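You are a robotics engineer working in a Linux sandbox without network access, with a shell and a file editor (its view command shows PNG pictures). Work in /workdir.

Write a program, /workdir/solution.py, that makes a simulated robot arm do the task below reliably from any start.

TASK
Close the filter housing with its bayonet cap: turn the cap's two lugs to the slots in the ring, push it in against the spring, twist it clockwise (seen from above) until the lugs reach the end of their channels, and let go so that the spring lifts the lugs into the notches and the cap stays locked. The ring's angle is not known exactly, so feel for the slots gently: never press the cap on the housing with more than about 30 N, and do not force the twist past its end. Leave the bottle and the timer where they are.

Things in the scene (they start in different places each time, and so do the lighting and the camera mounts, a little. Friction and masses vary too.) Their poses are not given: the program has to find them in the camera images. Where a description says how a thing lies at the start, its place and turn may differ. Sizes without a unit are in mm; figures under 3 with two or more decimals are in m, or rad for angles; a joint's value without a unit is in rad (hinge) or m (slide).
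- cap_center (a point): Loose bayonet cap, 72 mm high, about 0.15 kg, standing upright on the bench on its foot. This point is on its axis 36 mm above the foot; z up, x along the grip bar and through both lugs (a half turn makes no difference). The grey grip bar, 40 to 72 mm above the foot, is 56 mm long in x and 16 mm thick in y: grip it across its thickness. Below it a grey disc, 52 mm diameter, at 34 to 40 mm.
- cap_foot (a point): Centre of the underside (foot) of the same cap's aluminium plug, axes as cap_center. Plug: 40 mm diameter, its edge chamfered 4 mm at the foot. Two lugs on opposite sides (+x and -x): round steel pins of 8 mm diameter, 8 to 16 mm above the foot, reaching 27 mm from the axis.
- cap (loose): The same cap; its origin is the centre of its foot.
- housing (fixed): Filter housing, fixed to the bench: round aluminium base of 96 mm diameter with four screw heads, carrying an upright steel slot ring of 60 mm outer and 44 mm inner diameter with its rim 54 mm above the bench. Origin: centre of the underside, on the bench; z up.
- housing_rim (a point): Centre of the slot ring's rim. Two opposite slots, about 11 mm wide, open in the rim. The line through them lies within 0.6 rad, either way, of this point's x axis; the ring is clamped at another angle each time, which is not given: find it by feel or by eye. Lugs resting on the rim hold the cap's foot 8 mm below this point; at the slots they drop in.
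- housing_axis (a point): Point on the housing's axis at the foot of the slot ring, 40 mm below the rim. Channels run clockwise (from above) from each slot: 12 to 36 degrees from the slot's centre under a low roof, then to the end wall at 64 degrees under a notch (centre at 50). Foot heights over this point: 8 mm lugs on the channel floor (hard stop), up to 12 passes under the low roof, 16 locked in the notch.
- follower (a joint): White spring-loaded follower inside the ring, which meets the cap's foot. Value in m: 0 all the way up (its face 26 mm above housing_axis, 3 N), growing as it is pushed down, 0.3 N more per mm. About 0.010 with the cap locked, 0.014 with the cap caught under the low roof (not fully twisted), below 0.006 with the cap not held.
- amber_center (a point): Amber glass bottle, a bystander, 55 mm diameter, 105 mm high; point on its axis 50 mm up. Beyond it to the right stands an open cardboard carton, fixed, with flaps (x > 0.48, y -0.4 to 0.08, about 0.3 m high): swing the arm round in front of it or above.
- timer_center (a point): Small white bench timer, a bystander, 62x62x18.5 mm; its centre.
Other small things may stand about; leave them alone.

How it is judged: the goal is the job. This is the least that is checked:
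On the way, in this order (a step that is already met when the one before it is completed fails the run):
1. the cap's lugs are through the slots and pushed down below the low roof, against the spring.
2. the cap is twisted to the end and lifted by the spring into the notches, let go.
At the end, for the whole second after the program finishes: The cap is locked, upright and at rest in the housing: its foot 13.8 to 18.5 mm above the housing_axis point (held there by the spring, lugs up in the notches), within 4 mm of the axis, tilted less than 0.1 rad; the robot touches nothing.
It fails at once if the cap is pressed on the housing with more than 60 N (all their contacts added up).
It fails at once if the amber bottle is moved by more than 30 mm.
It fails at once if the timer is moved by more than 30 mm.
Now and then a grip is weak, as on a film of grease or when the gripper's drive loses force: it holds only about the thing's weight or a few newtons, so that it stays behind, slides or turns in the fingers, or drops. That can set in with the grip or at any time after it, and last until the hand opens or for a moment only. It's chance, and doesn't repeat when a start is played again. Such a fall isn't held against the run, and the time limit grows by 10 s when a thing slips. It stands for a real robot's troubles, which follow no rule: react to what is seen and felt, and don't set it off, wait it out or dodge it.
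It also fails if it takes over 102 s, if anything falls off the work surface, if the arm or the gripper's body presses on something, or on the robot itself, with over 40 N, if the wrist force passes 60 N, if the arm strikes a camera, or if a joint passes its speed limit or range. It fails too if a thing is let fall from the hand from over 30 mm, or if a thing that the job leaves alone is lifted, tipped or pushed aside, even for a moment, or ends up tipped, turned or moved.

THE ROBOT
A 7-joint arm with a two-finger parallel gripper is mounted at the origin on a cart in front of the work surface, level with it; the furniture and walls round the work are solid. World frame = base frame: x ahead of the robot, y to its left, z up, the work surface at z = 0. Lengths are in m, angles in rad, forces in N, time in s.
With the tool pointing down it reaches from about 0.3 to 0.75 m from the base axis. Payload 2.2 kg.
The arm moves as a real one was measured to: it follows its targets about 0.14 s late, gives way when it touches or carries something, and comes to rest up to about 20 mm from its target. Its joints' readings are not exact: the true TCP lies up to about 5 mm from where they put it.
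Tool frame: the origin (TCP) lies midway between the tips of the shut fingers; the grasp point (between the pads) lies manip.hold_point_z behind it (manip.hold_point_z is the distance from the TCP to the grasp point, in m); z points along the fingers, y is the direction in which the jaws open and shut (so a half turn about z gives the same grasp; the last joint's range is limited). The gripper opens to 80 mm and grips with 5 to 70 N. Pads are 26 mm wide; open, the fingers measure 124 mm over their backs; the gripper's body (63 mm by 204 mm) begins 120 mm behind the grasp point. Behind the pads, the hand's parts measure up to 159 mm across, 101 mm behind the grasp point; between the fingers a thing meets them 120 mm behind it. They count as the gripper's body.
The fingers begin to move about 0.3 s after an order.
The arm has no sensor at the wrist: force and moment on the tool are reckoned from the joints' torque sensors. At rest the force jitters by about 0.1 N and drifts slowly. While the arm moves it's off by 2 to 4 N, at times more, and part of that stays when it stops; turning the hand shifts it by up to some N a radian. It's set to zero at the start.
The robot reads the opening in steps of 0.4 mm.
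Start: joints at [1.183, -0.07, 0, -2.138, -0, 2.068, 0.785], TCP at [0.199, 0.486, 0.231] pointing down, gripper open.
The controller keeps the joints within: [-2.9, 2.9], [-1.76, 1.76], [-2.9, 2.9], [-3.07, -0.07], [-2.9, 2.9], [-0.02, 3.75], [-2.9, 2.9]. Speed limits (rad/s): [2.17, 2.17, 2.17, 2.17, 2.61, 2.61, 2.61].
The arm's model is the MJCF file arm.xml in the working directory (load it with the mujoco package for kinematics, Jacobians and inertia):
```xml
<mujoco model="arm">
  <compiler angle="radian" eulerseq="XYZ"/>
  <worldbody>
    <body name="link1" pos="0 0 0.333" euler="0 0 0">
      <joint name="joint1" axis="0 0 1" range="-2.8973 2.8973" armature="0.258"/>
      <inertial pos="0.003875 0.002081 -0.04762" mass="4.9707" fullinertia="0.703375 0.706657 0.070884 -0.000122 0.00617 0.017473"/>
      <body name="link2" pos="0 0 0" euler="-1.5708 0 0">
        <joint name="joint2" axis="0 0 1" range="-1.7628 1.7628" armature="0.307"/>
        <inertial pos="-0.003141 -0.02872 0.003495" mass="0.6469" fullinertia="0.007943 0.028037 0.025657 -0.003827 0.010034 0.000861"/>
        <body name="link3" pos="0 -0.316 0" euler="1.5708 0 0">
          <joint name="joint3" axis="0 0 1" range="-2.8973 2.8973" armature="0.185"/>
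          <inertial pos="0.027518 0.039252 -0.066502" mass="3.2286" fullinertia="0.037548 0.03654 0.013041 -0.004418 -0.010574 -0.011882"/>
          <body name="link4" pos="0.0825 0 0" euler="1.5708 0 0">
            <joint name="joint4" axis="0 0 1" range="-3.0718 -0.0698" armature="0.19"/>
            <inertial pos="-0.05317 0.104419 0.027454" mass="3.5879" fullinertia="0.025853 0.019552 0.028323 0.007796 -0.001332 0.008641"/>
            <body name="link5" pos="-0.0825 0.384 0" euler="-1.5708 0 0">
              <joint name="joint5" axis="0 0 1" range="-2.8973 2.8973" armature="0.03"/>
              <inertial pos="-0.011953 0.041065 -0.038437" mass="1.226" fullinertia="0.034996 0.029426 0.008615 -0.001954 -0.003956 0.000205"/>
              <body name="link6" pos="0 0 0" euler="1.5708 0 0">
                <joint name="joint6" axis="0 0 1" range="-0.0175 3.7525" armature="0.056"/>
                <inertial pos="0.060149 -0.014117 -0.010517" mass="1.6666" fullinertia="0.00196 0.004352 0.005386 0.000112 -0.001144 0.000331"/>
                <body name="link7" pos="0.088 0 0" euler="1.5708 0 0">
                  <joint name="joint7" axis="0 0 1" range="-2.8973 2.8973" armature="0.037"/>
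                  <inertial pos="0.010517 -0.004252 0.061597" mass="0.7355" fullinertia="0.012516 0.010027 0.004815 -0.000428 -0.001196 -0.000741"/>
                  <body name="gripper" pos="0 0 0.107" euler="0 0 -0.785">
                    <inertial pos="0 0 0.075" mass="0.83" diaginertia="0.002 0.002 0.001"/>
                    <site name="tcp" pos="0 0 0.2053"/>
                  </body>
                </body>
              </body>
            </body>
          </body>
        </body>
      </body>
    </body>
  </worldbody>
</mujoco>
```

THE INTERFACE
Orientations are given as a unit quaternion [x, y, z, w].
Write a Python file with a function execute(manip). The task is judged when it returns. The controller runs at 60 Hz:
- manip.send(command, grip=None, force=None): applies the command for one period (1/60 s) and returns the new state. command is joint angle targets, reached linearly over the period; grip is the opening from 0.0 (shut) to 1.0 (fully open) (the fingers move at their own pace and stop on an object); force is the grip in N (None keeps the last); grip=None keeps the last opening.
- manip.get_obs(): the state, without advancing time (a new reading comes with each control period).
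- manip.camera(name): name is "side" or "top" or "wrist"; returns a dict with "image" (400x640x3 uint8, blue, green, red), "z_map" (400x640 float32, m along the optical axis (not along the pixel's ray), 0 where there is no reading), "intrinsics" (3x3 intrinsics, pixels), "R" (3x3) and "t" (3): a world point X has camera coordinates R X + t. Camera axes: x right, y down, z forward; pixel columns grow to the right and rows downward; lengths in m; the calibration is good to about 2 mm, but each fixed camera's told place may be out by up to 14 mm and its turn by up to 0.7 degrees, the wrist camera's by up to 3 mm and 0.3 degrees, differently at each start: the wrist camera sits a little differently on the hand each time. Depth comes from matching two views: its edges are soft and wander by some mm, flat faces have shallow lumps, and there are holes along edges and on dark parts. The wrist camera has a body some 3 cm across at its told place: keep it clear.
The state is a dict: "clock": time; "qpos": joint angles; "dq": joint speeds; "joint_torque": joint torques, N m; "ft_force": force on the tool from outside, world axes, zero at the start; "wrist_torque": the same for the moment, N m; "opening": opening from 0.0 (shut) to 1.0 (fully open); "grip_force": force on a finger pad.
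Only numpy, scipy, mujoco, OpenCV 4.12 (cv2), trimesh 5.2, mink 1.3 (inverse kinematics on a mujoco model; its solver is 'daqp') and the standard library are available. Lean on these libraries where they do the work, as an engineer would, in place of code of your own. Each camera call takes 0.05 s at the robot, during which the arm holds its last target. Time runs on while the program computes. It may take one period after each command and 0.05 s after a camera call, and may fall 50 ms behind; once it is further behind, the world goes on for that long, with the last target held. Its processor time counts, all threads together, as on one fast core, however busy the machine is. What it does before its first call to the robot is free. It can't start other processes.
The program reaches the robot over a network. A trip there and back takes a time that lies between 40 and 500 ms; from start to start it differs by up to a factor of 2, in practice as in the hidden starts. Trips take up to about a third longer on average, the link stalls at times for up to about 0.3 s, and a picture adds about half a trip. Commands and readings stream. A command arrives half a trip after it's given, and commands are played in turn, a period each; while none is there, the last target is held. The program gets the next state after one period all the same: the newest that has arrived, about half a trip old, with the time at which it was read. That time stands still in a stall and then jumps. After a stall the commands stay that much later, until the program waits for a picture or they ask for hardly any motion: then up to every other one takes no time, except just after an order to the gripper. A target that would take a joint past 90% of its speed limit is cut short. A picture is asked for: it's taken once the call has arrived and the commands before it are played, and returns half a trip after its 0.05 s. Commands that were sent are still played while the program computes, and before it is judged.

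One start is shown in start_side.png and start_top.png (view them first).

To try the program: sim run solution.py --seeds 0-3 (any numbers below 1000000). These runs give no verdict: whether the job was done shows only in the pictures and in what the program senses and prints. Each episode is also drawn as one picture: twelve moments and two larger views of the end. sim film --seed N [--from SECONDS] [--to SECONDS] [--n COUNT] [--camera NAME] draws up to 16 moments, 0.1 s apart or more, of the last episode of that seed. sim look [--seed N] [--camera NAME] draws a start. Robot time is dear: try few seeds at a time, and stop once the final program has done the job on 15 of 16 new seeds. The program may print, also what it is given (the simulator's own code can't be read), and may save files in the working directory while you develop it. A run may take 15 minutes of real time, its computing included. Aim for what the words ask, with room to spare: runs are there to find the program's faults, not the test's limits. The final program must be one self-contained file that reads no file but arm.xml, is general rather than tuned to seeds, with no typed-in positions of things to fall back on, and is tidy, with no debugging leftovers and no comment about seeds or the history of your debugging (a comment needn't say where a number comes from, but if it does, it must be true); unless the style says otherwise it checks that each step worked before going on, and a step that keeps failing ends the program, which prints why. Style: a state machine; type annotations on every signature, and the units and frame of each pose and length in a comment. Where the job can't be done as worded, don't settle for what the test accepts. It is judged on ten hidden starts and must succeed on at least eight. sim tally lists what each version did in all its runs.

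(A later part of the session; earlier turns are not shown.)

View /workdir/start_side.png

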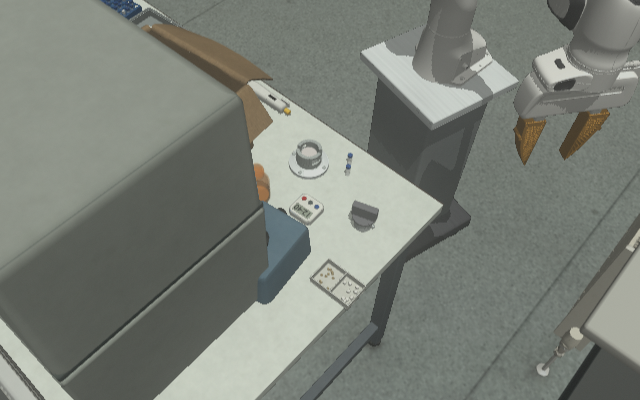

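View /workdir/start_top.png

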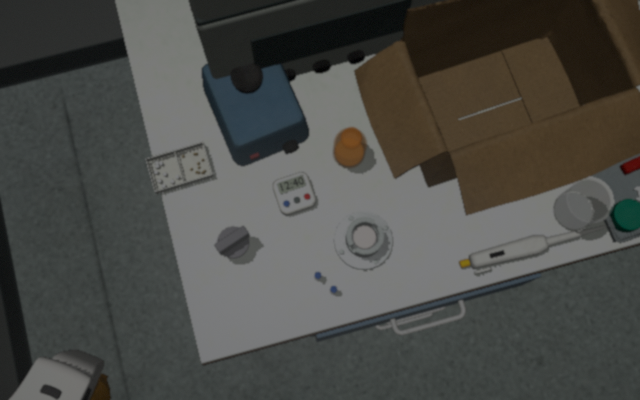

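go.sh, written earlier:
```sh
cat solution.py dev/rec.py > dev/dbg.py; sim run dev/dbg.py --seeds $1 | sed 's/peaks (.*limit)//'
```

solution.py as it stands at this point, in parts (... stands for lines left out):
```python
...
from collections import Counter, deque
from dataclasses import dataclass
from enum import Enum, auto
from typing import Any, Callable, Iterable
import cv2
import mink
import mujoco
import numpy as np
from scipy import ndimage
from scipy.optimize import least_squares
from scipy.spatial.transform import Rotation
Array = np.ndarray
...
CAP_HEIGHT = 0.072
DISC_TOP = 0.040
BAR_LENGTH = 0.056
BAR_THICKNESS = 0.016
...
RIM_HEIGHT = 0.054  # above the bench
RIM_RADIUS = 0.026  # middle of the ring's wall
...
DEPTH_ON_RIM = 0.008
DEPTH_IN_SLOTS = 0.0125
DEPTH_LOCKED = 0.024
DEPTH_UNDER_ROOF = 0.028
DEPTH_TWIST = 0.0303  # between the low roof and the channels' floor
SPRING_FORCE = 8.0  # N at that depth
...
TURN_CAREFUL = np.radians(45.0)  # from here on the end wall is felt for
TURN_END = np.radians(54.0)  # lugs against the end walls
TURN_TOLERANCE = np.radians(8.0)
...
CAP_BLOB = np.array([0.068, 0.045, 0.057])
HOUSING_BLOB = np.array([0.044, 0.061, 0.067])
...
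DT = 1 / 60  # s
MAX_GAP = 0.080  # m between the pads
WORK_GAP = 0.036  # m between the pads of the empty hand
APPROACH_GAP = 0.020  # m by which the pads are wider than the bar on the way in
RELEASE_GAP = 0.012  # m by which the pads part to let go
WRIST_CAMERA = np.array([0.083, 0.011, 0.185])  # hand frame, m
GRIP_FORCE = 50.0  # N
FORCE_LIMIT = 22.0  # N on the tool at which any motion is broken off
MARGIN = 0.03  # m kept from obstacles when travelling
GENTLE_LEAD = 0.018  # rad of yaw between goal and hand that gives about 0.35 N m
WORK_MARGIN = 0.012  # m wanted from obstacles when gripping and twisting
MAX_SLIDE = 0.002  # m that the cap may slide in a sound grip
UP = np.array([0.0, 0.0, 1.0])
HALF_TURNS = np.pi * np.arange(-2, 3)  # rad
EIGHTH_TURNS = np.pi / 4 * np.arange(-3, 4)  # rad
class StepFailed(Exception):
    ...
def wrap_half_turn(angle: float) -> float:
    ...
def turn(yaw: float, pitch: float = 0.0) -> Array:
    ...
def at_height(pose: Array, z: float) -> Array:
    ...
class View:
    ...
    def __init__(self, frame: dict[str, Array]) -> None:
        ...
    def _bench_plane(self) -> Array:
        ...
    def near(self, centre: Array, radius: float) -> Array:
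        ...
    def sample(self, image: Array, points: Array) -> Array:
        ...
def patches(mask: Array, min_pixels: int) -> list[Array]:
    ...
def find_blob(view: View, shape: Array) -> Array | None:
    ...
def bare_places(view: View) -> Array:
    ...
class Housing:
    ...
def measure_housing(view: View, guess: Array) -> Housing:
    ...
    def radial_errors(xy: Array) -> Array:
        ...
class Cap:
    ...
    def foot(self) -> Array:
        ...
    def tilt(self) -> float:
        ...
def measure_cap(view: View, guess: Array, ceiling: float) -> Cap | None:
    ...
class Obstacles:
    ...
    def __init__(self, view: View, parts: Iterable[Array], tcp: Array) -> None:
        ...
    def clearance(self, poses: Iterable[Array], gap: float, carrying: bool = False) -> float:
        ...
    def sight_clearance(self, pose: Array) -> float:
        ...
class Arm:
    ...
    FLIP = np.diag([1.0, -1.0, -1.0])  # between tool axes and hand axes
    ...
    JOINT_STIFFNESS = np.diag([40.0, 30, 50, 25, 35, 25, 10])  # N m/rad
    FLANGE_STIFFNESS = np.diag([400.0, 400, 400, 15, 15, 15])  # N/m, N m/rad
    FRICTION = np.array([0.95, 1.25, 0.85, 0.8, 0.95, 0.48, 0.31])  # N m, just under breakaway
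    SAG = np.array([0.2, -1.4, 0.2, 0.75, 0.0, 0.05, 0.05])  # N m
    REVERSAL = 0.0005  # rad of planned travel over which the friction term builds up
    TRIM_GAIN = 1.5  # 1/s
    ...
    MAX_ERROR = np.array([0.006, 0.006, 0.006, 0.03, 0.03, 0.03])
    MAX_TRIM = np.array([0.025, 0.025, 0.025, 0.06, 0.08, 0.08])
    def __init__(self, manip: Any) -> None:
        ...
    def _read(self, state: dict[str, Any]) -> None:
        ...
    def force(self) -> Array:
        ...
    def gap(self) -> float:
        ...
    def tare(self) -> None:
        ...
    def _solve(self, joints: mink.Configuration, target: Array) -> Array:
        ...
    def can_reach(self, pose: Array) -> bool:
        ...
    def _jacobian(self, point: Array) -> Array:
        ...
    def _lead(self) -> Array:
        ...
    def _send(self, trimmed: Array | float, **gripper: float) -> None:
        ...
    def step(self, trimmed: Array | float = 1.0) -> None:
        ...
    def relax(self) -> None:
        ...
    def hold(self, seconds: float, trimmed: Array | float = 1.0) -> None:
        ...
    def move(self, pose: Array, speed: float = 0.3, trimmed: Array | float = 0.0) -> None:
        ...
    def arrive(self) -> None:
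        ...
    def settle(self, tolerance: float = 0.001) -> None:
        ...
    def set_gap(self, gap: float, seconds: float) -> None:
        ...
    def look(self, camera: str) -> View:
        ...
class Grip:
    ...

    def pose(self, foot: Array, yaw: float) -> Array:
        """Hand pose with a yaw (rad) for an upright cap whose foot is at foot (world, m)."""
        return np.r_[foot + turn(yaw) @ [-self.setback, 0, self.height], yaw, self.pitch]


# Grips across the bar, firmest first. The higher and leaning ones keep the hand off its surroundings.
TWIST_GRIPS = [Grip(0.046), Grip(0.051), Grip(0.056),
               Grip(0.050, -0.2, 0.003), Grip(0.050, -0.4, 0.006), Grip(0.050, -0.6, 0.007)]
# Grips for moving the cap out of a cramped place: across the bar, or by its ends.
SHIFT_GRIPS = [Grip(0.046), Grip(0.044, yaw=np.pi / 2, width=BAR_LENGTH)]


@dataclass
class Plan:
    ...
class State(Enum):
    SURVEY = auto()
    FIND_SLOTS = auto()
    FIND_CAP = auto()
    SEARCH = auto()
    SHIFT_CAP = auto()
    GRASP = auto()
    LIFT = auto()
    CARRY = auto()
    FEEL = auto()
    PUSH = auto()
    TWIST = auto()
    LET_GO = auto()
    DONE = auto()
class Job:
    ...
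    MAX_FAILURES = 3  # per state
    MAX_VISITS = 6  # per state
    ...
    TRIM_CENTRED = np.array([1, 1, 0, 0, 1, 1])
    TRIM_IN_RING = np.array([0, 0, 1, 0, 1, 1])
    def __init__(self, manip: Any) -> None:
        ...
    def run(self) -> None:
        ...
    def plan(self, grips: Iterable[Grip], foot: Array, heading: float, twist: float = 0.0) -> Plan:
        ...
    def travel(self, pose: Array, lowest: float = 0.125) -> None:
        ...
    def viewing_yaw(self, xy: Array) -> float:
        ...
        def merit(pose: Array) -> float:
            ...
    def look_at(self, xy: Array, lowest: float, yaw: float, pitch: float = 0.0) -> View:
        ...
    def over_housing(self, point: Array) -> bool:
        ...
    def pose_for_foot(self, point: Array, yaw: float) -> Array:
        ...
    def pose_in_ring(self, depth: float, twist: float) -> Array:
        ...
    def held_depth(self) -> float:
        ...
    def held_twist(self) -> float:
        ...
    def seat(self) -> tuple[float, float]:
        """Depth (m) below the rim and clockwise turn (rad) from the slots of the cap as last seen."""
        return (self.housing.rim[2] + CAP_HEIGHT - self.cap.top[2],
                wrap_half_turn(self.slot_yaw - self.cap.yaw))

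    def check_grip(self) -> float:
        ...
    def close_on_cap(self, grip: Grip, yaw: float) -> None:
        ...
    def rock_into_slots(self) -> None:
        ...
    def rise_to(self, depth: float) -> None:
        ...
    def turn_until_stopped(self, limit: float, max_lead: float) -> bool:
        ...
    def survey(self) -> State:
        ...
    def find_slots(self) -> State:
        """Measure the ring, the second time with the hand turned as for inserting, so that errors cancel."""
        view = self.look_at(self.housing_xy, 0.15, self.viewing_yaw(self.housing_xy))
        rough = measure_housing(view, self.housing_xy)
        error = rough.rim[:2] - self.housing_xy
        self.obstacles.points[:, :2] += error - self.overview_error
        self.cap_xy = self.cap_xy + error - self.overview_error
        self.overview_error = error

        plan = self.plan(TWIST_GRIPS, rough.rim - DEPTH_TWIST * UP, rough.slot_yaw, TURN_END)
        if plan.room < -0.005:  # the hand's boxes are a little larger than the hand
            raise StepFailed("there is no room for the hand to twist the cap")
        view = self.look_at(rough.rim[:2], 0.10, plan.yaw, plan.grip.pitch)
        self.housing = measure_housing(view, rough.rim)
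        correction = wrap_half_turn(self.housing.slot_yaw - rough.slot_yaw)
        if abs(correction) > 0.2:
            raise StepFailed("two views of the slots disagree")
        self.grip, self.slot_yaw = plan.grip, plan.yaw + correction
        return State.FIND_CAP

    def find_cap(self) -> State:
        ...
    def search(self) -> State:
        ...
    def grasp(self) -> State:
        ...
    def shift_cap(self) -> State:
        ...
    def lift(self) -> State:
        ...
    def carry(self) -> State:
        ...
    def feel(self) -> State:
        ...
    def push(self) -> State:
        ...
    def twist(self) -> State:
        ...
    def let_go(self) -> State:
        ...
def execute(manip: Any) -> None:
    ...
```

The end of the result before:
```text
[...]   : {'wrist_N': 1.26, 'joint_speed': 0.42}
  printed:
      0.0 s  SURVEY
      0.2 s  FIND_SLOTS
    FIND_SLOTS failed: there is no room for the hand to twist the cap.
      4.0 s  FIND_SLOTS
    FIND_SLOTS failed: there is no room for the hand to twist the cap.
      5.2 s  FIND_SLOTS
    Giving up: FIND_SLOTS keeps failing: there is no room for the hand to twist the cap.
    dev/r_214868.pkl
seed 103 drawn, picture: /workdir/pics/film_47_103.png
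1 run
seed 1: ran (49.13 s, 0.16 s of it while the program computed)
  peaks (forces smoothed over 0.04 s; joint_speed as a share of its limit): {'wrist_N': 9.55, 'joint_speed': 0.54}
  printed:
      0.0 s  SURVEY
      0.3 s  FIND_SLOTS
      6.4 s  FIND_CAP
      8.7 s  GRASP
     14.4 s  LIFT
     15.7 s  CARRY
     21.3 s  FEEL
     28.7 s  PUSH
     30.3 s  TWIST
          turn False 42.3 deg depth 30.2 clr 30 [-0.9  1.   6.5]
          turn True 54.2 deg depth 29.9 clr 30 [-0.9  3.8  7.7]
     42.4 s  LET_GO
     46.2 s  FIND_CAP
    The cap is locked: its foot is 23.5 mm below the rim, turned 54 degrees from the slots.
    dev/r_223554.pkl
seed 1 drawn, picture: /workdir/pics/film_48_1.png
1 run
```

```bash
cd /workdir; cat > dev/pl.py <<'E'
import pickle,glob,sys,time
from solution import *
np.set_printoptions(precision=2,suppress=True)
for f in sorted(glob.glob('dev/r_*.pkl')):
  L,P=pickle.load(open(f,'rb'));v=View(P[0][1]);h=find_blob(v,HOUSING_BLOB);c=find_blob(v,CAP_BLOB);O=Obstacles(v,[h,c],P[0][2])
  H=measure_housing(View(P[1][1]),h);O.points[:,:2]+=H.rim[:2]-h
  class M:
    def get_obs(s):return P[0][3]
  J=Job(M());J.obstacles=O;p=J.plan(TWIST_GRIPS,H.rim-DEPTH_TWIST*UP,H.slot_yaw,TURN_END);print(f,H.rim,p.grip.height,p.grip.pitch,'%.2f %.3f'%(p.yaw,p.room))
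  if '214868' in f:
    q=J.arm.start_joints.copy();q[0]=.1;q[6]=1.6;C=mink.Configuration(J.arm.planned.model,q)
    for t in np.linspace(0,1.05,8):
        ps=TWIST_GRIPS[-1].pose(H.rim-DEPTH_TWIST*UP,H.slot_yaw-np.pi-t)
        for i in range(20):J.arm._solve(C,np.r_[ps,0])
        print('   ',round(t,2),C.q,J.arm.can_reach(ps),O.clearance([ps],.028))
E
PYTHONPATH=. python dev/pl.py
```

```text
Traceback (most recent call last):
  File "/workdir/dev/pl.py", line 2, in <module>
    from solution import *
  File "/workdir/solution.py", line 17, in <module>
    import cv2
ModuleNotFoundError: No module named 'cv2'
```

```bash
cd /workdir; python - < dev/pl.py
```

```text
dev/r_159593.pkl [0.47 0.31 0.05] 0.046 0.0 -0.17 0.030
dev/r_163587.pkl [0.47 0.09 0.05] 0.046 0.0 0.04 0.030
dev/r_167307.pkl [0.48 0.04 0.05] 0.056 0.0 2.16 0.001
dev/r_172167.pkl [0.47 0.09 0.05] 0.046 0.0 -0.23 0.030
dev/r_180301.pkl [0.52 0.32 0.05] 0.046 0.0 -0.02 0.030
dev/r_180396.pkl [0.52 0.08 0.05] 0.05 -0.2 -0.42 0.018
dev/r_183098.pkl [0.41 0.18 0.05] 0.046 0.0 -0.26 0.030
dev/r_187034.pkl [0.48 0.07 0.05] 0.051 0.0 0.15 0.013
dev/r_190814.pkl [0.37 0.32 0.05] 0.046 0.0 2.71 0.030
dev/r_190970.pkl [0.46 0.05 0.05] 0.051 0.0 0.60 0.013
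dev/r_191574.pkl [0.48 0.28 0.05] 0.046 0.0 2.76 0.030
dev/r_193168.pkl [0.5  0.2  0.05] 0.046 0.0 -0.07 0.030
dev/r_203550.pkl [0.47 0.03 0.05] 0.056 0.0 0.54 0.013
dev/r_206197.pkl [0.53 0.25 0.05] 0.046 0.0 2.49 0.030
dev/r_214868.pkl [0.52 0.06 0.05] 0.046 0.0 2.34 -0.012
    0.0 [ 0.3   0.1  -0.   -2.48 -1.15  2.56  2.9 ] False 0.03
    0.15 [ 0.39  0.14 -0.05 -2.41 -0.99  2.45  2.9 ] False 0.03
    0.3 [ 0.54  0.19 -0.18 -2.33 -0.84  2.37  2.9 ] False 0.03
    0.45 [ 0.77  0.27 -0.4  -2.23 -0.66  2.3   2.9 ] False 0.025806994370121284
    0.6 [ 0.95  0.37 -0.59 -2.15 -0.48  2.25  2.9 ] False 0.01959812961310086
    0.75 [ 1.06  0.47 -0.71 -2.06 -0.3   2.18  2.9 ] False 0.014745655644237687
    0.9 [ 1.11  0.58 -0.8  -1.97 -0.13  2.09  2.9 ] False 0.012051778140608267
    1.05 [ 1.15  0.69 -0.89 -1.88  0.04  1.99  2.9 ] False 0.005173148876521132
dev/r_218136.pkl [0.49 0.12 0.05] 0.046 0.0 2.67 0.030
dev/r_218757.pkl [0.51 0.05 0.05] 0.05 -0.2 -0.50 0.013
dev/r_219621.pkl [0.56 0.17 0.05] 0.046 0.0 0.38 0.023
dev/r_222999.pkl [0.57 0.15 0.06] 0.056 0.0 0.52 0.013
dev/r_223554.pkl [0.49 0.15 0.05] 0.046 0.0 -0.22 0.030
dev/r_225066.pkl [0.46 0.07 0.05] 0.046 0.0 0.17 0.027
dev/r_241424.pkl [0.57 0.15 0.05] 0.056 0.0 0.66 0.008
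dev/r_245133.pkl [0.54 0.21 0.05] 0.046 0.0 2.60 0.030
dev/r_248389.pkl [0.43 0.16 0.05] 0.046 0.0 0.27 0.030
dev/r_266149.pkl [0.48 0.04 0.05] 0.046 0.0 2.99 0.020
```

```bash
cd /workdir; python - <<'E'
exec(open('dev/ed.py').read())
rep('''Grip(0.056),
               Grip(0.050, -0.2, 0.003), Grip(0.050, -0.4, 0.006), Grip(0.050, -0.6, 0.007)]''','''Grip(0.056),
               *(Grip(0.050, pitch, -0.013 * pitch) for pitch in (-0.2, 0.2, -0.4, 0.4, 0.55))]''')
rep('0.10, plan.yaw, plan.grip.pitch)','0.10, plan.yaw, min(plan.grip.pitch, 0.0))')
save()
E
python - < dev/pl.py | grep -v " 0.0 " | grep pkl; sh dev/go.sh 103; sh dev/go.sh 14; sh dev/go.sh 107
```

```text
dev/r_167307.pkl [0.48 0.04 0.05] 0.05 0.55 2.16 0.013
dev/r_180396.pkl [0.52 0.08 0.05] 0.05 -0.2 -0.42 0.018
dev/r_214868.pkl [0.52 0.06 0.05] 0.05 0.55 2.34 0.008
dev/r_218757.pkl [0.51 0.05 0.05] 0.05 -0.2 -0.50 0.013
seed 103: ran (93.35 s, 0.78 s of it while the program computed)
  : {'wrist_N': 14.94, 'joint_speed': 0.48}
  printed:
      0.0 s  SURVEY
      0.2 s  FIND_SLOTS
      5.4 s  FIND_CAP
      7.3 s  GRASP
          grip [ 22.   -2.4 -44.5] gap 13.6 F 50 [-0.1  0.  -0.1]
     14.4 s  LIFT
          grip [ 22.4  -1.9 -44.3] gap 13.6 F 50 [-1.2  0.3 -4.1]
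     15.6 s  CARRY
          grip [ 21.9  -2.  -44.8] gap 13.6 F 50 [-1.1  2.3 -3.8]
     24.9 s  FEEL
          grip [ 21.3  -1.7 -44.9] gap 13.6 F 50 [-9.1  1.8 13.5]
    FEEL failed: the plug does not enter the ring.
     27.3 s  LET_GO
     37.7 s  FIND_CAP
     40.3 s  GRASP
          grip [ 22.7  -2.1 -46.2] gap 13.6 F 50 [-0.6  0.9  0.5]
     46.6 s  LIFT
          grip [ 23.   -1.8 -46. ] gap 13.6 F 50 [ 0.9 -0.2 -3.7]
     47.7 s  CARRY
          grip [ 22.8  -2.  -46.3] gap 13.6 F 50 [-0.4  1.1 -3.4]
     56.1 s  FEEL
          grip [ 22.6  -1.7 -46.2] gap 13.6 F 50 [-8.8  2.2 11.7]
    FEEL failed: the plug does not enter the ring.
     58.5 s  LET_GO
     68.9 s  FIND_CAP
     71.6 s  GRASP
          grip [ 22.   -2.  -45.9] gap 13.6 F 50 [-0.2  0.5  0.5]
     78.8 s  LIFT
          grip [ 23.1  -1.7 -45.3] gap 13.6 F 50 [ 0.2 -0.1 -3.9]
     80.0 s  CARRY
          grip [ 22.   -2.  -46.1] gap 13.6 F 50 [-2.3  1.4 -5.7]
     89.3 s  FEEL
          grip [ 23.4  -1.8 -45.2] gap 13.6 F 50 [-9.3  2.2 14. ]
    Giving up: FEEL keeps failing: the plug does not enter the ring.
    dev/r_214868.pkl
seed 103 drawn, picture: /workdir/pics/film_49_103.png
1 run
seed 14: ran (52.34 s, 0.31 s of it while the program computed)
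  : {'wrist_N': 6.21, 'joint_speed': 0.53}
  printed:
      0.0 s  SURVEY
      0.2 s  FIND_SLOTS
      8.6 s  FIND_CAP
     10.7 s  GRASP
          grip [ -6.5  -0.8 -51. ] gap 13.6 F 50 [ 0.2 -0.   0.1]
     17.4 s  LIFT
          grip [ -6.8  -1.1 -50.9] gap 13.6 F 50 [ 1.2 -0.7 -4.2]
     18.6 s  CARRY
          grip [ -7.2  -1.1 -51.6] gap 13.6 F 50 [ 0.3  0.3 -3.4]
     26.9 s  FEEL
          grip [ -6.7  -0.7 -50.9] gap 13.6 F 50 [-0.3  0.2  3.3]
     29.4 s  PUSH
          grip [ -6.8  -0.8 -50.9] gap 13.6 F 50 [1.  0.1 8.2]
     31.0 s  TWIST
          turn False 42.3 deg depth 30.4 clr 18 [-1.1  0.6  6.9]
          turn True 53.9 deg depth 30.3 clr 18 [-0.2  0.7  6.1]
     42.5 s  LET_GO
     46.3 s  FIND_CAP
    The cap is locked: its foot is 22.5 mm below the rim, turned 53 degrees from the slots.
    dev/r_218757.pkl
seed 14 drawn, picture: /workdir/pics/film_50_14.png
1 run
seed 107: ran (76.54 s, 0.43 s of it while the program computed)
  : {'wrist_N': 14.85, 'joint_speed': 0.5}
  printed:
      0.0 s  SURVEY
      0.2 s  FIND_SLOTS
      7.7 s  FIND_CAP
     11.2 s  GRASP
          grip [ 22.2  -1.8 -46.6] gap 13.6 F 50 [-0.2  0.5 -0. ]
     17.2 s  LIFT
          grip [ 22.1  -2.1 -46.5] gap 13.6 F 50 [-0.5  0.1 -3.7]
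     18.4 s  CARRY
          grip [ 23.4  -1.6 -46.2] gap 13.6 F 50 [-0.2 -0.8 -1.6]
     23.3 s  FEEL
          grip [ 22.9  -1.2 -46. ] gap 13.6 F 50 [-9.6  1.  12.8]
    FEEL failed: the plug does not enter the ring.
     25.6 s  LET_GO
     32.4 s  FIND_CAP
     35.1 s  GRASP
          grip [ 21.   -1.8 -46.4] gap 13.6 F 50 [ 0.5 -0.3 -0.3]
     42.1 s  LIFT
          grip [ 21.9  -1.9 -45.8] gap 13.6 F 50 [ 0.8  0.  -3.2]
     43.3 s  CARRY
          grip [ 21.8  -1.5 -46.1] gap 13.6 F 50 [ 0.2 -1.  -2.1]
     48.2 s  FEEL
          grip [ 20.3  -1.3 -46.7] gap 13.6 F 50 [-10.1   2.2  10.7]
    FEEL failed: the plug does not enter the ring.
     50.6 s  LET_GO
     57.3 s  FIND_CAP
     60.0 s  GRASP
          grip [ 21.8  -1.8 -45.9] gap 13.6 F 50 [ 0.2 -0.2 -0.8]
     66.7 s  LIFT
          grip [ 21.3  -1.9 -46. ] gap 13.6 F 50 [-0.8  0.5 -3.8]
     67.8 s  CARRY
          grip [ 22.   -1.5 -46.2] gap 13.6 F 50 [-0.9 -1.1 -4. ]
     72.6 s  FEEL
          grip [ 21.8  -1.4 -45.8] gap 13.6 F 50 [-9.1  1.6 14.1]
    Giving up: FEEL keeps failing: the plug does not enter the ring.
    dev/r_167307.pkl
seed 107 drawn, picture: /workdir/pics/film_51_107.png
1 run
```

```bash
cd /workdir; python - <<'E'
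exec(open('dev/ed.py').read())
rep('''Grip(0.056),
               *(Grip(0.050, pitch, -0.013 * pitch) for pitch in (-0.2, 0.2, -0.4, 0.4, 0.55))]''','''Grip(0.056), Grip(0.050, pitch=-0.2, setback=0.003)]''')
rep('min(plan.grip.pitch, 0.0)','plan.grip.pitch')
rep('plan.room < -0.005','plan.room < -0.008')
rep('''        return (self.housing.rim[2] + CAP_HEIGHT - self.cap.top[2],
                wrap_half_turn(self.slot_yaw - self.cap.yaw))''','''        return RIM_HEIGHT + CAP_HEIGHT - self.cap.height, wrap_half_turn(self.slot_yaw - self.cap.yaw)''')
save()
E
cat solution.py; awk 'length>110' solution.py
```

```text
"""Close a filter housing with its bayonet cap.

The top camera finds the parts and the obstacles, the wrist camera measures the slots and the cap,
and the cap is pushed in and twisted by feel. The job is the state machine in class Job.

Units are m, rad, s, N and N m. Points are in the world (base) frame unless a comment says
otherwise. The hand frame has its origin at the TCP, x along the tool's x (towards the wrist
camera) and z up along the fingers. A hand pose is that frame's [x, y, z, yaw, pitch]: yaw is
anticlockwise from world x seen from above, and pitch is about the jaws' axis, zero with the
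fingers pointing down and negative with the hand leaning back, its camera uppermost.
"""
from collections import Counter, deque
from dataclasses import dataclass
from enum import Enum, auto
from typing import Any, Callable, Iterable

import cv2
import mink
import mujoco
import numpy as np
from scipy import ndimage
from scipy.optimize import least_squares
from scipy.spatial.transform import Rotation

Array = np.ndarray

# Cap: heights above its foot and sizes, m.
CAP_HEIGHT = 0.072
DISC_TOP = 0.040
BAR_LENGTH = 0.056
BAR_THICKNESS = 0.016

# Housing, m.
RIM_HEIGHT = 0.054  # above the bench
RIM_RADIUS = 0.026  # middle of the ring's wall
# Depth of the cap's foot below the rim, m.
DEPTH_ON_RIM = 0.008
DEPTH_IN_SLOTS = 0.0125
DEPTH_LOCKED = 0.024
DEPTH_UNDER_ROOF = 0.028
DEPTH_TWIST = 0.0303  # between the low roof and the channels' floor
SPRING_FORCE = 8.0  # N at that depth
# Clockwise turn of the lugs from the slots' centre, rad.
TURN_CAREFUL = np.radians(45.0)  # from here on the end wall is felt for
TURN_END = np.radians(54.0)  # lugs against the end walls
TURN_TOLERANCE = np.radians(8.0)

# [height, width, length] of the parts in the top camera's blurred depth map, m.
CAP_BLOB = np.array([0.068, 0.045, 0.057])
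HOUSING_BLOB = np.array([0.044, 0.061, 0.067])

# Robot.
DT = 1 / 60  # s
MAX_GAP = 0.080  # m between the pads
WORK_GAP = 0.036  # m between the pads of the empty hand
APPROACH_GAP = 0.020  # m by which the pads are wider than the bar on the way in
RELEASE_GAP = 0.012  # m by which the pads part to let go
WRIST_CAMERA = np.array([0.083, 0.011, 0.185])  # hand frame, m
GRIP_FORCE = 50.0  # N
FORCE_LIMIT = 22.0  # N on the tool at which any motion is broken off
MARGIN = 0.03  # m kept from obstacles when travelling
GENTLE_LEAD = 0.018  # rad of yaw between goal and hand that gives about 0.35 N m
WORK_MARGIN = 0.012  # m wanted from obstacles when gripping and twisting
MAX_SLIDE = 0.002  # m that the cap may slide in a sound grip

UP = np.array([0.0, 0.0, 1.0])
HALF_TURNS = np.pi * np.arange(-2, 3)  # rad
EIGHTH_TURNS = np.pi / 4 * np.arange(-3, 4)  # rad


class StepFailed(Exception):
    """A step did not have the effect it should have had."""


def wrap_half_turn(angle: float) -> float:
    """The angle (rad) brought within a quarter turn of zero by whole half turns."""
    return (angle + np.pi / 2) % np.pi - np.pi / 2


def turn(yaw: float, pitch: float = 0.0) -> Array:
    """Rotation matrix from the hand frame to the world for a yaw and a pitch (rad)."""
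    return Rotation.from_euler("ZY", [yaw, pitch]).as_matrix()


def at_height(pose: Array, z: float) -> Array:
    """The same hand pose at world height z (m)."""
    return np.r_[pose[:2], z, pose[3:]]


# ---------------------------------------------------------------------------- perception


class View:
    """One camera frame as per-pixel world points (m), with their heights above the bench (m)."""

    def __init__(self, frame: dict[str, Array]) -> None:
        self.frame = frame
        depth = frame["z_map"]
        rows, cols = np.indices(depth.shape)
        pixels = np.dstack([cols, rows, np.ones_like(rows)])
        self.rays = pixels @ (np.linalg.inv(frame["intrinsics"]).T @ frame["R"])
        self.origin = -frame["R"].T @ frame["t"]
        self.points = self.origin + self.rays * depth[..., None]
        self.valid = depth > 0
        saturation = cv2.cvtColor(frame["image"], cv2.COLOR_BGR2HSV)[..., 1]
        self.grey = self.valid & (saturation < 60)
        plane = self._bench_plane()
        self.height = self.points[..., 2] - self.points[..., :2] @ plane[:2] - plane[2]

    def _bench_plane(self) -> Array:
        """[a, b, c] of the bench z = a x + b y + c (world, m) as this camera sees it."""
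        points = self.points[::4, ::4][self.valid[::4, ::4]]
        points = points[np.abs(points[:, 2]) < 0.04]
        if len(points) < 100:
            raise StepFailed("the bench is not in view")
        design = np.c_[points[:, :2], np.ones(len(points))]
        plane = np.array([0.0, 0.0, np.median(points[:, 2])])
        for band in (0.012, 0.008, 0.005, 0.004):
            inliers = np.abs(design @ plane - points[:, 2]) < band
            plane = np.linalg.lstsq(design[inliers], points[inliers, 2], rcond=None)[0]
        return plane

    def near(self, centre: Array, radius: float) -> Array:
        """Mask of the pixels within radius (m) of the vertical through centre (world, m)."""
        return np.linalg.norm(self.points[..., :2] - centre[:2], axis=-1) < radius

    def sample(self, image: Array, points: Array) -> Array:
        """Values of a per-pixel image where the points (world, m) appear."""
        pixels = (points @ self.frame["R"].T + self.frame["t"]) @ self.frame["intrinsics"].T
        where = [pixels[..., 1] / pixels[..., 2], pixels[..., 0] / pixels[..., 2]]
        return ndimage.map_coordinates(image.astype(float), where, order=1)


def patches(mask: Array, min_pixels: int) -> list[Array]:
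    """Connected parts of a pixel mask with pinholes closed, largest first."""
    closed = cv2.morphologyEx(mask.astype(np.uint8), cv2.MORPH_CLOSE, np.ones((3, 3), np.uint8))
    _, labels, stats, _ = cv2.connectedComponentsWithStats(closed)
    areas = stats[1:, cv2.CC_STAT_AREA]
    return [labels == i + 1 for i in np.argsort(-areas) if areas[i] >= min_pixels]


def find_blob(view: View, shape: Array) -> Array | None:
    """World xy (m) of the grey blob most like shape = [height, width, length] (m), if any is."""
    best, best_misfit = None, 3.0
    for patch in patches(view.grey & (view.height > 0.027) & (view.height < 0.13), 300):
        xy = view.points[patch & view.valid][:, :2]
        top = np.percentile(view.height[patch & view.valid], 90)
        seen = np.r_[top, 4 * np.sqrt(np.linalg.eigvalsh(np.cov(xy.T)))]
        misfit = np.linalg.norm((seen - shape) / [0.006, 0.010, 0.012])
        if misfit < best_misfit and 0.3 < np.linalg.norm(xy.mean(axis=0)) < 0.8:
            best, best_misfit = xy.mean(axis=0), misfit
    return best


def bare_places(view: View) -> Array:
    """World xy (m) of places within easy reach that have 55 mm of bare bench all round."""
    bare = ndimage.median_filter(view.valid & (np.abs(view.height) < 0.009), 3)
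    pixel_size = view.frame["z_map"] / view.frame["intrinsics"][0, 0]  # m
    reach = np.linalg.norm(view.points[..., :2], axis=-1)
    good = (ndimage.distance_transform_edt(bare) * pixel_size > 0.055) & (reach > 0.38) & (reach < 0.65)
    return view.points[::10, ::10, :2][good[::10, ::10]]


@dataclass
class Housing:
    rim: Array  # centre of the rim, world, m
    slot_yaw: float  # heading of the line through the slots, world, rad


def measure_housing(view: View, guess: Array) -> Housing:
    """Fit the rim and its slots in a wrist view, near guess (world xy, m)."""
    on_rim = view.grey & view.near(guess, 0.065) & (np.abs(view.height - RIM_HEIGHT) < 0.004)
    arcs = patches(on_rim, 150)[:2]
    if not arcs:
        raise StepFailed("the housing's rim is not in view")
    on_rim = np.any(arcs, axis=0)
    points = view.points[on_rim & view.valid]

    def radial_errors(xy: Array) -> Array:
        return np.linalg.norm(points[:, :2] - xy, axis=1) - RIM_RADIUS

    fit = least_squares(radial_errors, points[:, :2].mean(axis=0), loss="soft_l1", f_scale=0.004)
    rim = np.r_[fit.x, np.median(points[:, 2])]

    angles = np.radians(np.arange(360))
    spokes = np.c_[np.cos(angles), np.sin(angles), np.zeros(360)]
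    radii = RIM_RADIUS + np.linspace(-0.0015, 0.0015, 5)
    missing = 1 - view.sample(on_rim, rim + radii[:, None, None] * spokes).mean(axis=0)
    missing = missing.reshape(2, 180).mean(axis=0)
    match = ndimage.uniform_filter1d(missing, 25, mode="wrap")
    if match.max() < 0.7 or missing.mean() > 0.4:
        raise StepFailed("what is in view is not a ring with two slots")
    window = match.argmax() + np.arange(-22, 23)  # degrees
    return Housing(rim, np.radians(np.average(window, weights=missing[window % 180] ** 2)))


@dataclass
class Cap:
    top: Array  # centre of the bar's top face, world, m
    yaw: float  # heading of the bar, world, rad
    axis: Array  # unit vector from foot to top, world
    height: float  # of the top above the bench, m

    @property
    def foot(self) -> Array:
        """Centre of the foot if the cap is upright, world, m."""
        return self.top - CAP_HEIGHT * UP

    @property
    def tilt(self) -> float:
        """Angle from the vertical, rad."""
        return float(np.arccos(min(self.axis[2], 1.0)))


def measure_cap(view: View, guess: Array, ceiling: float) -> Cap | None:
    """Fit the bar's top face in a wrist view, near guess (world xy, m) and below ceiling (m)."""
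    region = view.grey & view.near(guess, 0.055) & (view.height > 0.06) & (view.height < ceiling)
    solid = [ndimage.binary_erosion(patch, iterations=3) for patch in patches(region, 300)]
    points = view.points[np.any(solid, axis=0) & region]
    if len(points) < 200:
        return None
    face = points[:, 2] > np.sort(points[:, 2])[-150] - 0.006
    for band in (0.003, 0.002, 0.0015, 0.0015):
        centre = points[face].mean(axis=0)
        normal = np.linalg.eigh(np.cov(points[face].T))[1][:, 0]
        face = np.abs((points - centre) @ normal) < band
    faces = patches(region & (np.abs((view.points - centre) @ normal) < 0.003), 300)
    if not faces:
        return None
    rays = view.rays[faces[0]]
    depth = (centre - view.origin) @ normal / (rays @ normal)
    points = view.origin + rays * depth[:, None]
    area = depth**3  # of a pixel on the face, up to a factor
    spread, axes = np.linalg.eigh(np.cov(points.T, aweights=area))
    width, length = np.sqrt(12 * spread[1:])
    if abs(width - BAR_THICKNESS) > 0.007 or abs(length - BAR_LENGTH) > 0.012:
        return None
    return Cap(np.average(points, axis=0, weights=area), np.arctan2(axes[1, 2], axes[0, 2]),
               normal * np.sign(normal[2]), np.median(view.height[faces[0] & view.valid]))


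class Obstacles:
    """What stands on the bench apart from the cap and the housing, as world points (m)."""

    def __init__(self, view: View, parts: Iterable[Array], tcp: Array) -> None:
        """parts are the world xy (m) to leave out; tcp (world, m) tells where the arm is in the view."""
        along = np.clip(view.points[..., :2] @ tcp[:2] / (tcp[:2] @ tcp[:2]), 0, 1)
        off_arm = np.linalg.norm(view.points[..., :2] - along[..., None] * tcp[:2], axis=-1) > 0.16
        solid = view.valid & off_arm & (view.height > 0.025)
        for part in parts:
            solid &= ~(view.near(part, 0.05) & (view.height < 0.09))
        points = np.c_[view.points[solid][:, :2], view.height[solid]][::3]
        self.points = np.unique(np.round(points / 0.008), axis=0) * 0.008

    def clearance(self, poses: Iterable[Array], gap: float, carrying: bool = False) -> float:
        """Least distance (m, at most MARGIN) to the hand over the hand poses, with its pads gap (m) apart."""
        # Boxes as [centre, half sizes] in the hand frame, m.
        boxes = [
            [[0, 0, 0.015], [0.013, gap / 2 + 0.018, 0.015]],  # fingertips
            [[0, 0, 0.045], [0.014, gap / 2 + 0.030, 0.015]],  # middle of the fingers
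            [[0, 0, 0.100], [0.015, gap / 2 + 0.040, 0.040]],  # roots of the fingers
            [[0, 0, 0.189], [0.032, 0.102, 0.050]],  # body
            [[0.07, 0, 0.195], [0.035, 0.030, 0.030]],  # wrist camera
            [[0, 0, 0.310], [0.055, 0.055, 0.075]],  # wrist
        ]
        if carrying:
            boxes.append([[0, 0, -0.026], [0.028, 0.028, 0.026]])  # cap
        centres, halves = np.swapaxes(boxes, 0, 1)
        least = MARGIN
        for pose in poses:
            local = (self.points - pose[:3]) @ turn(*pose[3:])
            local = local[(np.abs(local[:, 0]) < 0.14) & (np.abs(local[:, 1]) < 0.14)]
            beyond = np.abs(local[:, None] - centres) - halves
            distance = np.linalg.norm(np.maximum(beyond, 0), axis=-1) + np.minimum(beyond.max(axis=-1), 0)
            least = distance.min(initial=least)
        return least

    def sight_clearance(self, pose: Array) -> float:
        """Least distance (m, at most 0.05) to the wrist camera's line of sight past the TCP at a hand pose."""
        towards_camera = turn(*pose[3:]) @ WRIST_CAMERA / np.linalg.norm(WRIST_CAMERA)
        return np.linalg.norm(np.cross(self.points - pose[:3], towards_camera), axis=1).min(initial=0.05)


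# ---------------------------------------------------------------------------- motion


class Arm:
    """Streams hand poses to the robot and trims away the error that joint friction leaves."""

    FLIP = np.diag([1.0, -1.0, -1.0])  # between tool axes and hand axes
    # Approximate model of the servo, used only as feed-forward.
    JOINT_STIFFNESS = np.diag([40.0, 30, 50, 25, 35, 25, 10])  # N m/rad
    FLANGE_STIFFNESS = np.diag([400.0, 400, 400, 15, 15, 15])  # N/m, N m/rad
    FRICTION = np.array([0.95, 1.25, 0.85, 0.8, 0.95, 0.48, 0.31])  # N m, just under breakaway
    SAG = np.array([0.2, -1.4, 0.2, 0.75, 0.0, 0.05, 0.05])  # N m
    REVERSAL = 0.0005  # rad of planned travel over which the friction term builds up
    TRIM_GAIN = 1.5  # 1/s
    # The rest are per axis: x, y, z (m), yaw, pitch, roll (rad).
    MAX_ERROR = np.array([0.006, 0.006, 0.006, 0.03, 0.03, 0.03])
    MAX_TRIM = np.array([0.025, 0.025, 0.025, 0.06, 0.08, 0.08])

    def __init__(self, manip: Any) -> None:
        model = mujoco.MjModel.from_xml_path("arm.xml")
        self.manip = manip
        self.planned = mink.Configuration(model)
        self.measured = mink.Configuration(model)
        self.tcp_task = mink.FrameTask("tcp", "site", position_cost=1.0, orientation_cost=0.5)
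        self.elbow_task = mink.PostureTask(model, cost=[0, 0, 0.05, 0, 0, 0, 0])
        self.elbow_task.set_target(np.zeros(model.nq))
        self.forces: deque[Array] = deque(maxlen=4)
        self.force_zero = np.zeros(3)
        self._read(manip.get_obs())
        self.start_joints = self.state["qpos"].copy()  # rad
        self.planned.update(self.start_joints)
        self.fresh = True  # whether the last period brought a new reading
        self.goal = self.pose[:5].copy()  # hand pose
        self.push = 0.0  # extra downward force, N
        self.trim = np.zeros(6)
        self.free_trim = np.zeros(6)  # the trim when the hand last settled
< truncated lines 320-645 >
...ch) @ self.foot, yaw, pitch]

    def pose_in_ring(self, depth: float, twist: float) -> Array:
        """Hand pose for the held cap's foot depth (m) below the rim, twist (rad) clockwise of the slots."""
        return self.pose_for_foot(self.housing.rim - depth * UP, self.slot_yaw - twist)

    def held_depth(self) -> float:
        """Depth of the held cap's foot below the rim, m."""
        return self.housing.rim[2] - self.arm.pose[2] - self.arm.axes[2] @ self.foot

    def held_twist(self) -> float:
        """Clockwise turn of the held cap from the slots, rad."""
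        return self.slot_yaw - self.arm.pose[3]

    def seat(self) -> tuple[float, float]:
        """Depth (m) below the rim and clockwise turn (rad) from the slots of the cap as last seen."""
        return RIM_HEIGHT + CAP_HEIGHT - self.cap.height, wrap_half_turn(self.slot_yaw - self.cap.yaw)

    def check_grip(self) -> float:
        """See where the cap sits in the fingers; return how far (m) it has slid since the last check."""
        cap = measure_cap(self.arm.look("wrist"), self.arm.pose, self.arm.pose[2] + 0.05)
        if cap is None or self.arm.gap < BAR_THICKNESS / 2:
            raise StepFailed("the cap is not in the fingers")
        # The cap can only lean about the jaws' axis, which shows well only along the bar's length.
        ahead = turn(self.arm.pose[3])[:, 0]
        lean = cap.axis @ ahead if self.arm.gap < WORK_GAP else 0.0
        before = self.foot
        self.foot = (cap.foot - CAP_HEIGHT * lean * ahead - self.arm.pose[:3]) @ self.arm.axes
        if abs(lean) > 0.1:
            raise StepFailed("the cap leans in the fingers")
        return 0.0 if before is None else abs(self.arm.axes[2] @ (self.foot - before))

    def close_on_cap(self, grip: Grip, yaw: float) -> None:
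        """Come down on the bar with a hand yaw (rad) and grip it."""
        self.travel(grip.pose(self.cap.foot + 0.048 * UP, yaw))
        self.arm.set_gap(grip.width + APPROACH_GAP, 0.8 if grip.width > WORK_GAP else 0.0)
        self.arm.arrive()
        cap = measure_cap(self.arm.look("wrist"), self.cap.top, self.cap.height + 0.02)
        if cap is None:
            raise StepFailed("the cap is no longer where it was seen")
        yaw += wrap_half_turn(cap.yaw + grip.yaw - yaw)
        self.cap = cap
        if not self.over_housing(cap.top):
            self.stand = np.r_[cap.foot, yaw]
        self.arm.move(grip.pose(cap.foot, yaw), 0.06, self.TRIM_CENTRED)
        self.arm.settle(0.0015)
        self.arm.tare()
        self.arm.set_gap(0.0, 1.0)
        self.arm.arrive()
        if abs(self.arm.gap - grip.width) > 0.008:
            raise StepFailed(f"the fingers stopped {self.arm.gap * 1e3:.0f} mm apart")
        self.check_grip()

    def rock_into_slots(self) -> None:
        """Turn the lugs to and fro on the rim, lightly pressed, until they drop into the slots."""
        resting, twist = self.held_depth(), 0.0
        swing = 0.12  # rad from the expected slots at which to turn back
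        self.arm.push = 4.0
        for _ in range(round(14.0 / DT)):
            if self.held_depth() > DEPTH_IN_SLOTS:
                self.slot_yaw = self.arm.goal[3]
                return
            sinking = self.held_depth() > resting + 0.0007
            if twist * np.sign(swing) > abs(swing) + (0.15 if sinking else 0.0):
                swing *= -1.7
            twist = np.clip(twist + np.sign(swing) * 0.1 * DT, *self.held_twist() + np.array([-0.05, 0.05]))
            self.arm.goal = self.pose_in_ring(DEPTH_IN_SLOTS + 0.005, twist)
            self.arm.step(0.0)
        raise StepFailed("the lugs do not find the slots")

    def rise_to(self, depth: float) -> None:
        """Take the push off, so that the spring lifts the held cap to a depth (m) below the rim."""
        end = self.pose_in_ring(depth, self.slot_yaw - self.arm.goal[3])
        for goal, push in zip(np.linspace(self.arm.goal, end, 50), np.linspace(self.arm.push, SPRING_FORCE / 2, 50)):
            self.arm.goal, self.arm.push = goal, push
            self.arm.step(0.0)
        self.arm.hold(0.5, 0.0)

    def turn_until_stopped(self, limit: float, max_lead: float) -> bool:
        """Twist towards limit (rad from the slots); return whether the cap stopped short of it.

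        The goal leads the hand by GENTLE_LEAD, which bounds the torque, and by more, up to
        max_lead (rad), only while the cap turns freely.
        """
        twist = self.slot_yaw - self.arm.goal[3]
        recent: deque[float] = deque(maxlen=50)
        while twist < limit:
            speed = (recent[-1] - recent[-6]) / (5 * DT) if len(recent) > 5 else 0.0  # rad/s
            lead = np.clip(GENTLE_LEAD + 0.35 * speed, GENTLE_LEAD, max_lead)
            twist = max(twist, min(twist + 0.3 * DT, self.held_twist() + lead))
            self.arm.goal = self.pose_in_ring(DEPTH_TWIST, twist)
            self.arm.step(self.TRIM_IN_RING)
            if self.arm.fresh:
                recent.append(self.held_twist())
            if len(recent) == recent.maxlen and recent[-1] - recent[0] < 0.004:
                self.arm.goal = self.pose_in_ring(DEPTH_TWIST, self.held_twist())
                return True
        return False

    # States

    def survey(self) -> State:
        """Find the housing, the cap and the obstacles roughly, from above."""
        self.overview = self.arm.look("top")
        housing, cap = find_blob(self.overview, HOUSING_BLOB), find_blob(self.overview, CAP_BLOB)
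        if housing is None or cap is None:
            raise StepFailed(f"the top camera does not see the {'cap' if cap is None else 'housing'}")
        self.housing_xy, self.cap_xy = housing, cap
        self.obstacles = Obstacles(self.overview, [housing, cap], self.arm.pose)
        self.arm.set_gap(WORK_GAP, 0.0)
        return State.FIND_SLOTS

    def find_slots(self) -> State:
        """Measure the ring, the second time with the hand turned as for inserting, so that errors cancel."""
        view = self.look_at(self.housing_xy, 0.15, self.viewing_yaw(self.housing_xy))
        rough = measure_housing(view, self.housing_xy)
        error = rough.rim[:2] - self.housing_xy
        self.obstacles.points[:, :2] += error - self.overview_error
        self.cap_xy = self.cap_xy + error - self.overview_error
        self.overview_error = error

        plan = self.plan(TWIST_GRIPS, rough.rim - DEPTH_TWIST * UP, rough.slot_yaw, TURN_END)
        if plan.room < -0.008:  # the hand's boxes are a little larger than the hand
            raise StepFailed("there is no room for the hand to twist the cap")
        view = self.look_at(rough.rim[:2], 0.10, plan.yaw, plan.grip.pitch)
        self.housing = measure_housing(view, rough.rim)
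        correction = wrap_half_turn(self.housing.slot_yaw - rough.slot_yaw)
        if abs(correction) > 0.2:
            raise StepFailed("two views of the slots disagree")
        self.grip, self.slot_yaw = plan.grip, plan.yaw + correction
        return State.FIND_CAP

    def find_cap(self) -> State:
        """Look at the cap that is not held, and decide what is left to do."""
        view = self.look_at(self.cap_xy, 0.145, self.viewing_yaw(self.cap_xy))
        cap = measure_cap(view, self.cap_xy, 0.135)
        if cap is None or cap.tilt > 0.3:
            raise StepFailed("no upright cap is where it was expected")
        in_ring = self.over_housing(cap.top)
        if not in_ring and abs(cap.height - CAP_HEIGHT) > 0.005:
            raise StepFailed("the cap is not standing on its foot")
        self.cap, self.cap_xy = cap, cap.top[:2]
        depth, twist = self.seat()
        if (in_ring and self.end_felt and abs(depth - DEPTH_LOCKED) < 0.002
                and twist > TURN_CAREFUL and cap.tilt < 0.1):
            print(f"The cap is locked: its foot is {depth * 1e3:.1f} mm below the rim, "
                  f"turned {np.degrees(twist):.0f} degrees from the slots.")
            return State.DONE
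        return State.GRASP

    def search(self) -> State:
        """Clear the top camera's view and find a cap that has been lost."""
        self.travel(self.home, 0.15)
        self.arm.arrive()
        cap = find_blob(self.arm.look("top"), CAP_BLOB)
        if cap is None:
            raise StepFailed("no upright cap is on the bench")
        self.cap_xy = cap + self.overview_error
        return State.FIND_CAP

    def grasp(self) -> State:
        """Grip the bar across its thickness, on the bench or in the ring."""
        if self.over_housing(self.cap.top):
            depth, twist = self.seat()
            self.close_on_cap(self.grip, self.slot_yaw - twist)
            return State.PUSH if depth > DEPTH_IN_SLOTS else State.LIFT
        plan = self.plan([self.grip], self.cap.foot, self.cap.yaw)
        if plan.room < WORK_MARGIN and plan.room < self.plan(SHIFT_GRIPS, self.cap.foot, self.cap.yaw).room:
            return State.SHIFT_CAP
        if plan.room < 0:
            raise StepFailed("there is no room for the hand at the cap")
        self.close_on_cap(plan.grip, plan.yaw)
        return State.LIFT

    def shift_cap(self) -> State:
        """With no room for the twisting grip, move the cap with another to the nearest open place."""
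        plan = self.plan(SHIFT_GRIPS, self.cap.foot, self.cap.yaw)
        if plan.room < 0:
            raise StepFailed("there is no room for the hand at the cap")
        places = bare_places(self.overview) + self.overview_error
        for xy in sorted(places, key=lambda place: np.linalg.norm(place - self.cap_xy)):
            foot = np.r_[xy, self.cap.foot[2]]
            if (self.obstacles.clearance([plan.grip.pose(foot, plan.yaw)], MAX_GAP) > WORK_MARGIN
                    and self.plan([self.grip], foot, self.cap.yaw).room > WORK_MARGIN + 0.005):
                self.close_on_cap(plan.grip, plan.yaw)
                self.lift()
                self.stand[:2] = xy
                return State.LET_GO
        raise StepFailed("there is no open place for the cap")

    def lift(self) -> State:
        """Lift the cap a little and see that it is held firmly."""
        self.arm.move(at_height(self.arm.goal, self.arm.goal[2] + 0.018), 0.06)
        self.arm.arrive()
        if self.check_grip() > MAX_SLIDE:
            raise StepFailed("the cap slid in the fingers")
        if self.arm.state["grip_force"] < 0.7 * GRIP_FORCE:
            raise StepFailed("the pads do not press with the ordered force")
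        return State.CARRY

    def carry(self) -> State:
        """Bring the cap above the ring with its lugs turned to the slots."""
        self.travel(self.pose_in_ring(-0.012, 0.0))
        self.cap_xy = self.housing.rim[:2]
        self.arm.settle(0.002)
        self.check_grip()
        self.arm.move(self.pose_in_ring(-0.004, 0.0), 0.03, 1.0)
        self.arm.settle()
        self.arm.tare()
        return State.FEEL

    def feel(self) -> State:
        """Lower the cap into the ring; if the lugs land on the rim, rock them until they drop in."""
        self.arm.move(self.pose_in_ring(DEPTH_IN_SLOTS + 0.005, 0.0), 0.02, 0.3 * self.TRIM_CENTRED)
        self.arm.push = 2.0
        self.arm.hold(0.3, 0.0)
        self.arm.arrive()
        self.check_grip()
        if self.held_depth() < DEPTH_ON_RIM - 0.003:
            raise StepFailed("the plug does not enter the ring")
        if self.held_depth() <= DEPTH_IN_SLOTS:
            self.rock_into_slots()
        return State.PUSH

    def push(self) -> State:
        """Push the cap against the spring until the lugs are below the low roof."""
        end = self.pose_in_ring(DEPTH_TWIST, self.held_twist())
        for goal, push in zip(np.linspace(self.arm.goal, end, 60), np.linspace(self.arm.push, SPRING_FORCE, 60)):
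            self.arm.goal, self.arm.push = goal, push
            self.arm.step(self.TRIM_IN_RING)
        for _ in range(10):
            self.arm.hold(0.3, self.TRIM_IN_RING)
            if self.held_depth() > DEPTH_TWIST - 0.0007:
                break
        if self.check_grip() > MAX_SLIDE:
            raise StepFailed("the cap slid in the fingers")
        if self.held_depth() < DEPTH_UNDER_ROOF + 0.001:
            raise StepFailed("the cap does not go deep enough")
        return State.TWIST

    def twist(self) -> State:
        """Twist clockwise; over the last part the goal leads so little that the end walls stop the hand."""
        self.end_felt = False
        self.arm.trim[3] = 0.0  # a yaw trim would add to the lead
        if self.turn_until_stopped(TURN_CAREFUL, 0.05):
            raise StepFailed(f"the twist jams at {np.degrees(self.held_twist()):.0f} degrees")
        stopped = self.turn_until_stopped(TURN_END + TURN_TOLERANCE, GENTLE_LEAD)
        reached = self.held_twist()
        self.arm.move(self.pose_in_ring(DEPTH_TWIST, reached - 0.02))
        if not stopped or reached < TURN_END - TURN_TOLERANCE:
            raise StepFailed(f"the twist ended at {np.degrees(reached):.0f} degrees, not at the end walls")
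        self.end_felt = True
        return State.LET_GO

    def let_go(self) -> State:
        """Bring a held cap to rest, in the ring or on the bench, open the fingers and rise clear."""
        if self.foot is not None and self.arm.gap > BAR_THICKNESS / 2:
            # A cap left with its lugs on the rim would topple.
            if self.over_housing(self.arm.pose) and self.held_depth() > DEPTH_IN_SLOTS:
                twist = np.degrees(self.held_twist())
                rest = DEPTH_LOCKED if twist > 42 else DEPTH_UNDER_ROOF if twist > 10 else DEPTH_IN_SLOTS
                self.rise_to(min(rest, self.held_depth()))
            else:
                pose = self.pose_for_foot(self.stand[:3], self.stand[3])
                if np.linalg.norm(pose[:2] - self.arm.goal[:2]) > 0.015:
                    self.travel(at_height(pose, pose[2] + 0.015))
                self.arm.move(at_height(pose, pose[2] - 0.001), 0.03)
                self.arm.arrive()
                self.cap_xy = self.stand[:2].copy()
            self.arm.relax()
        self.arm.set_gap(min(self.arm.gap + RELEASE_GAP, MAX_GAP), 0.9)
        self.foot = None
        self.arm.move(at_height(self.arm.goal, max(self.arm.goal[2] + 0.045, 0.10)), 0.1)
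        self.arm.set_gap(WORK_GAP, 0.0)
        return State.FIND_CAP


def execute(manip: Any) -> None:
    """Do the job."""
    Job(manip).run()
        """Least distance (m, at most 0.05) to the wrist camera's line of sight past the TCP at a hand pose."""
        self.stand: Array  # [x, y, z, yaw] of the foot where the cap last stood on the bench, world, m and rad
        """Wrist view of xy (world, m) with a yaw and pitch (rad), the TCP at lowest (m) or as low as is clear."""
        for goal, push in zip(np.linspace(self.arm.goal, end, 50), np.linspace(self.arm.push, SPRING_FORCE / 2, 50)):
        for goal, push in zip(np.linspace(self.arm.goal, end, 60), np.linspace(self.arm.push, SPRING_FORCE, 60)):
```

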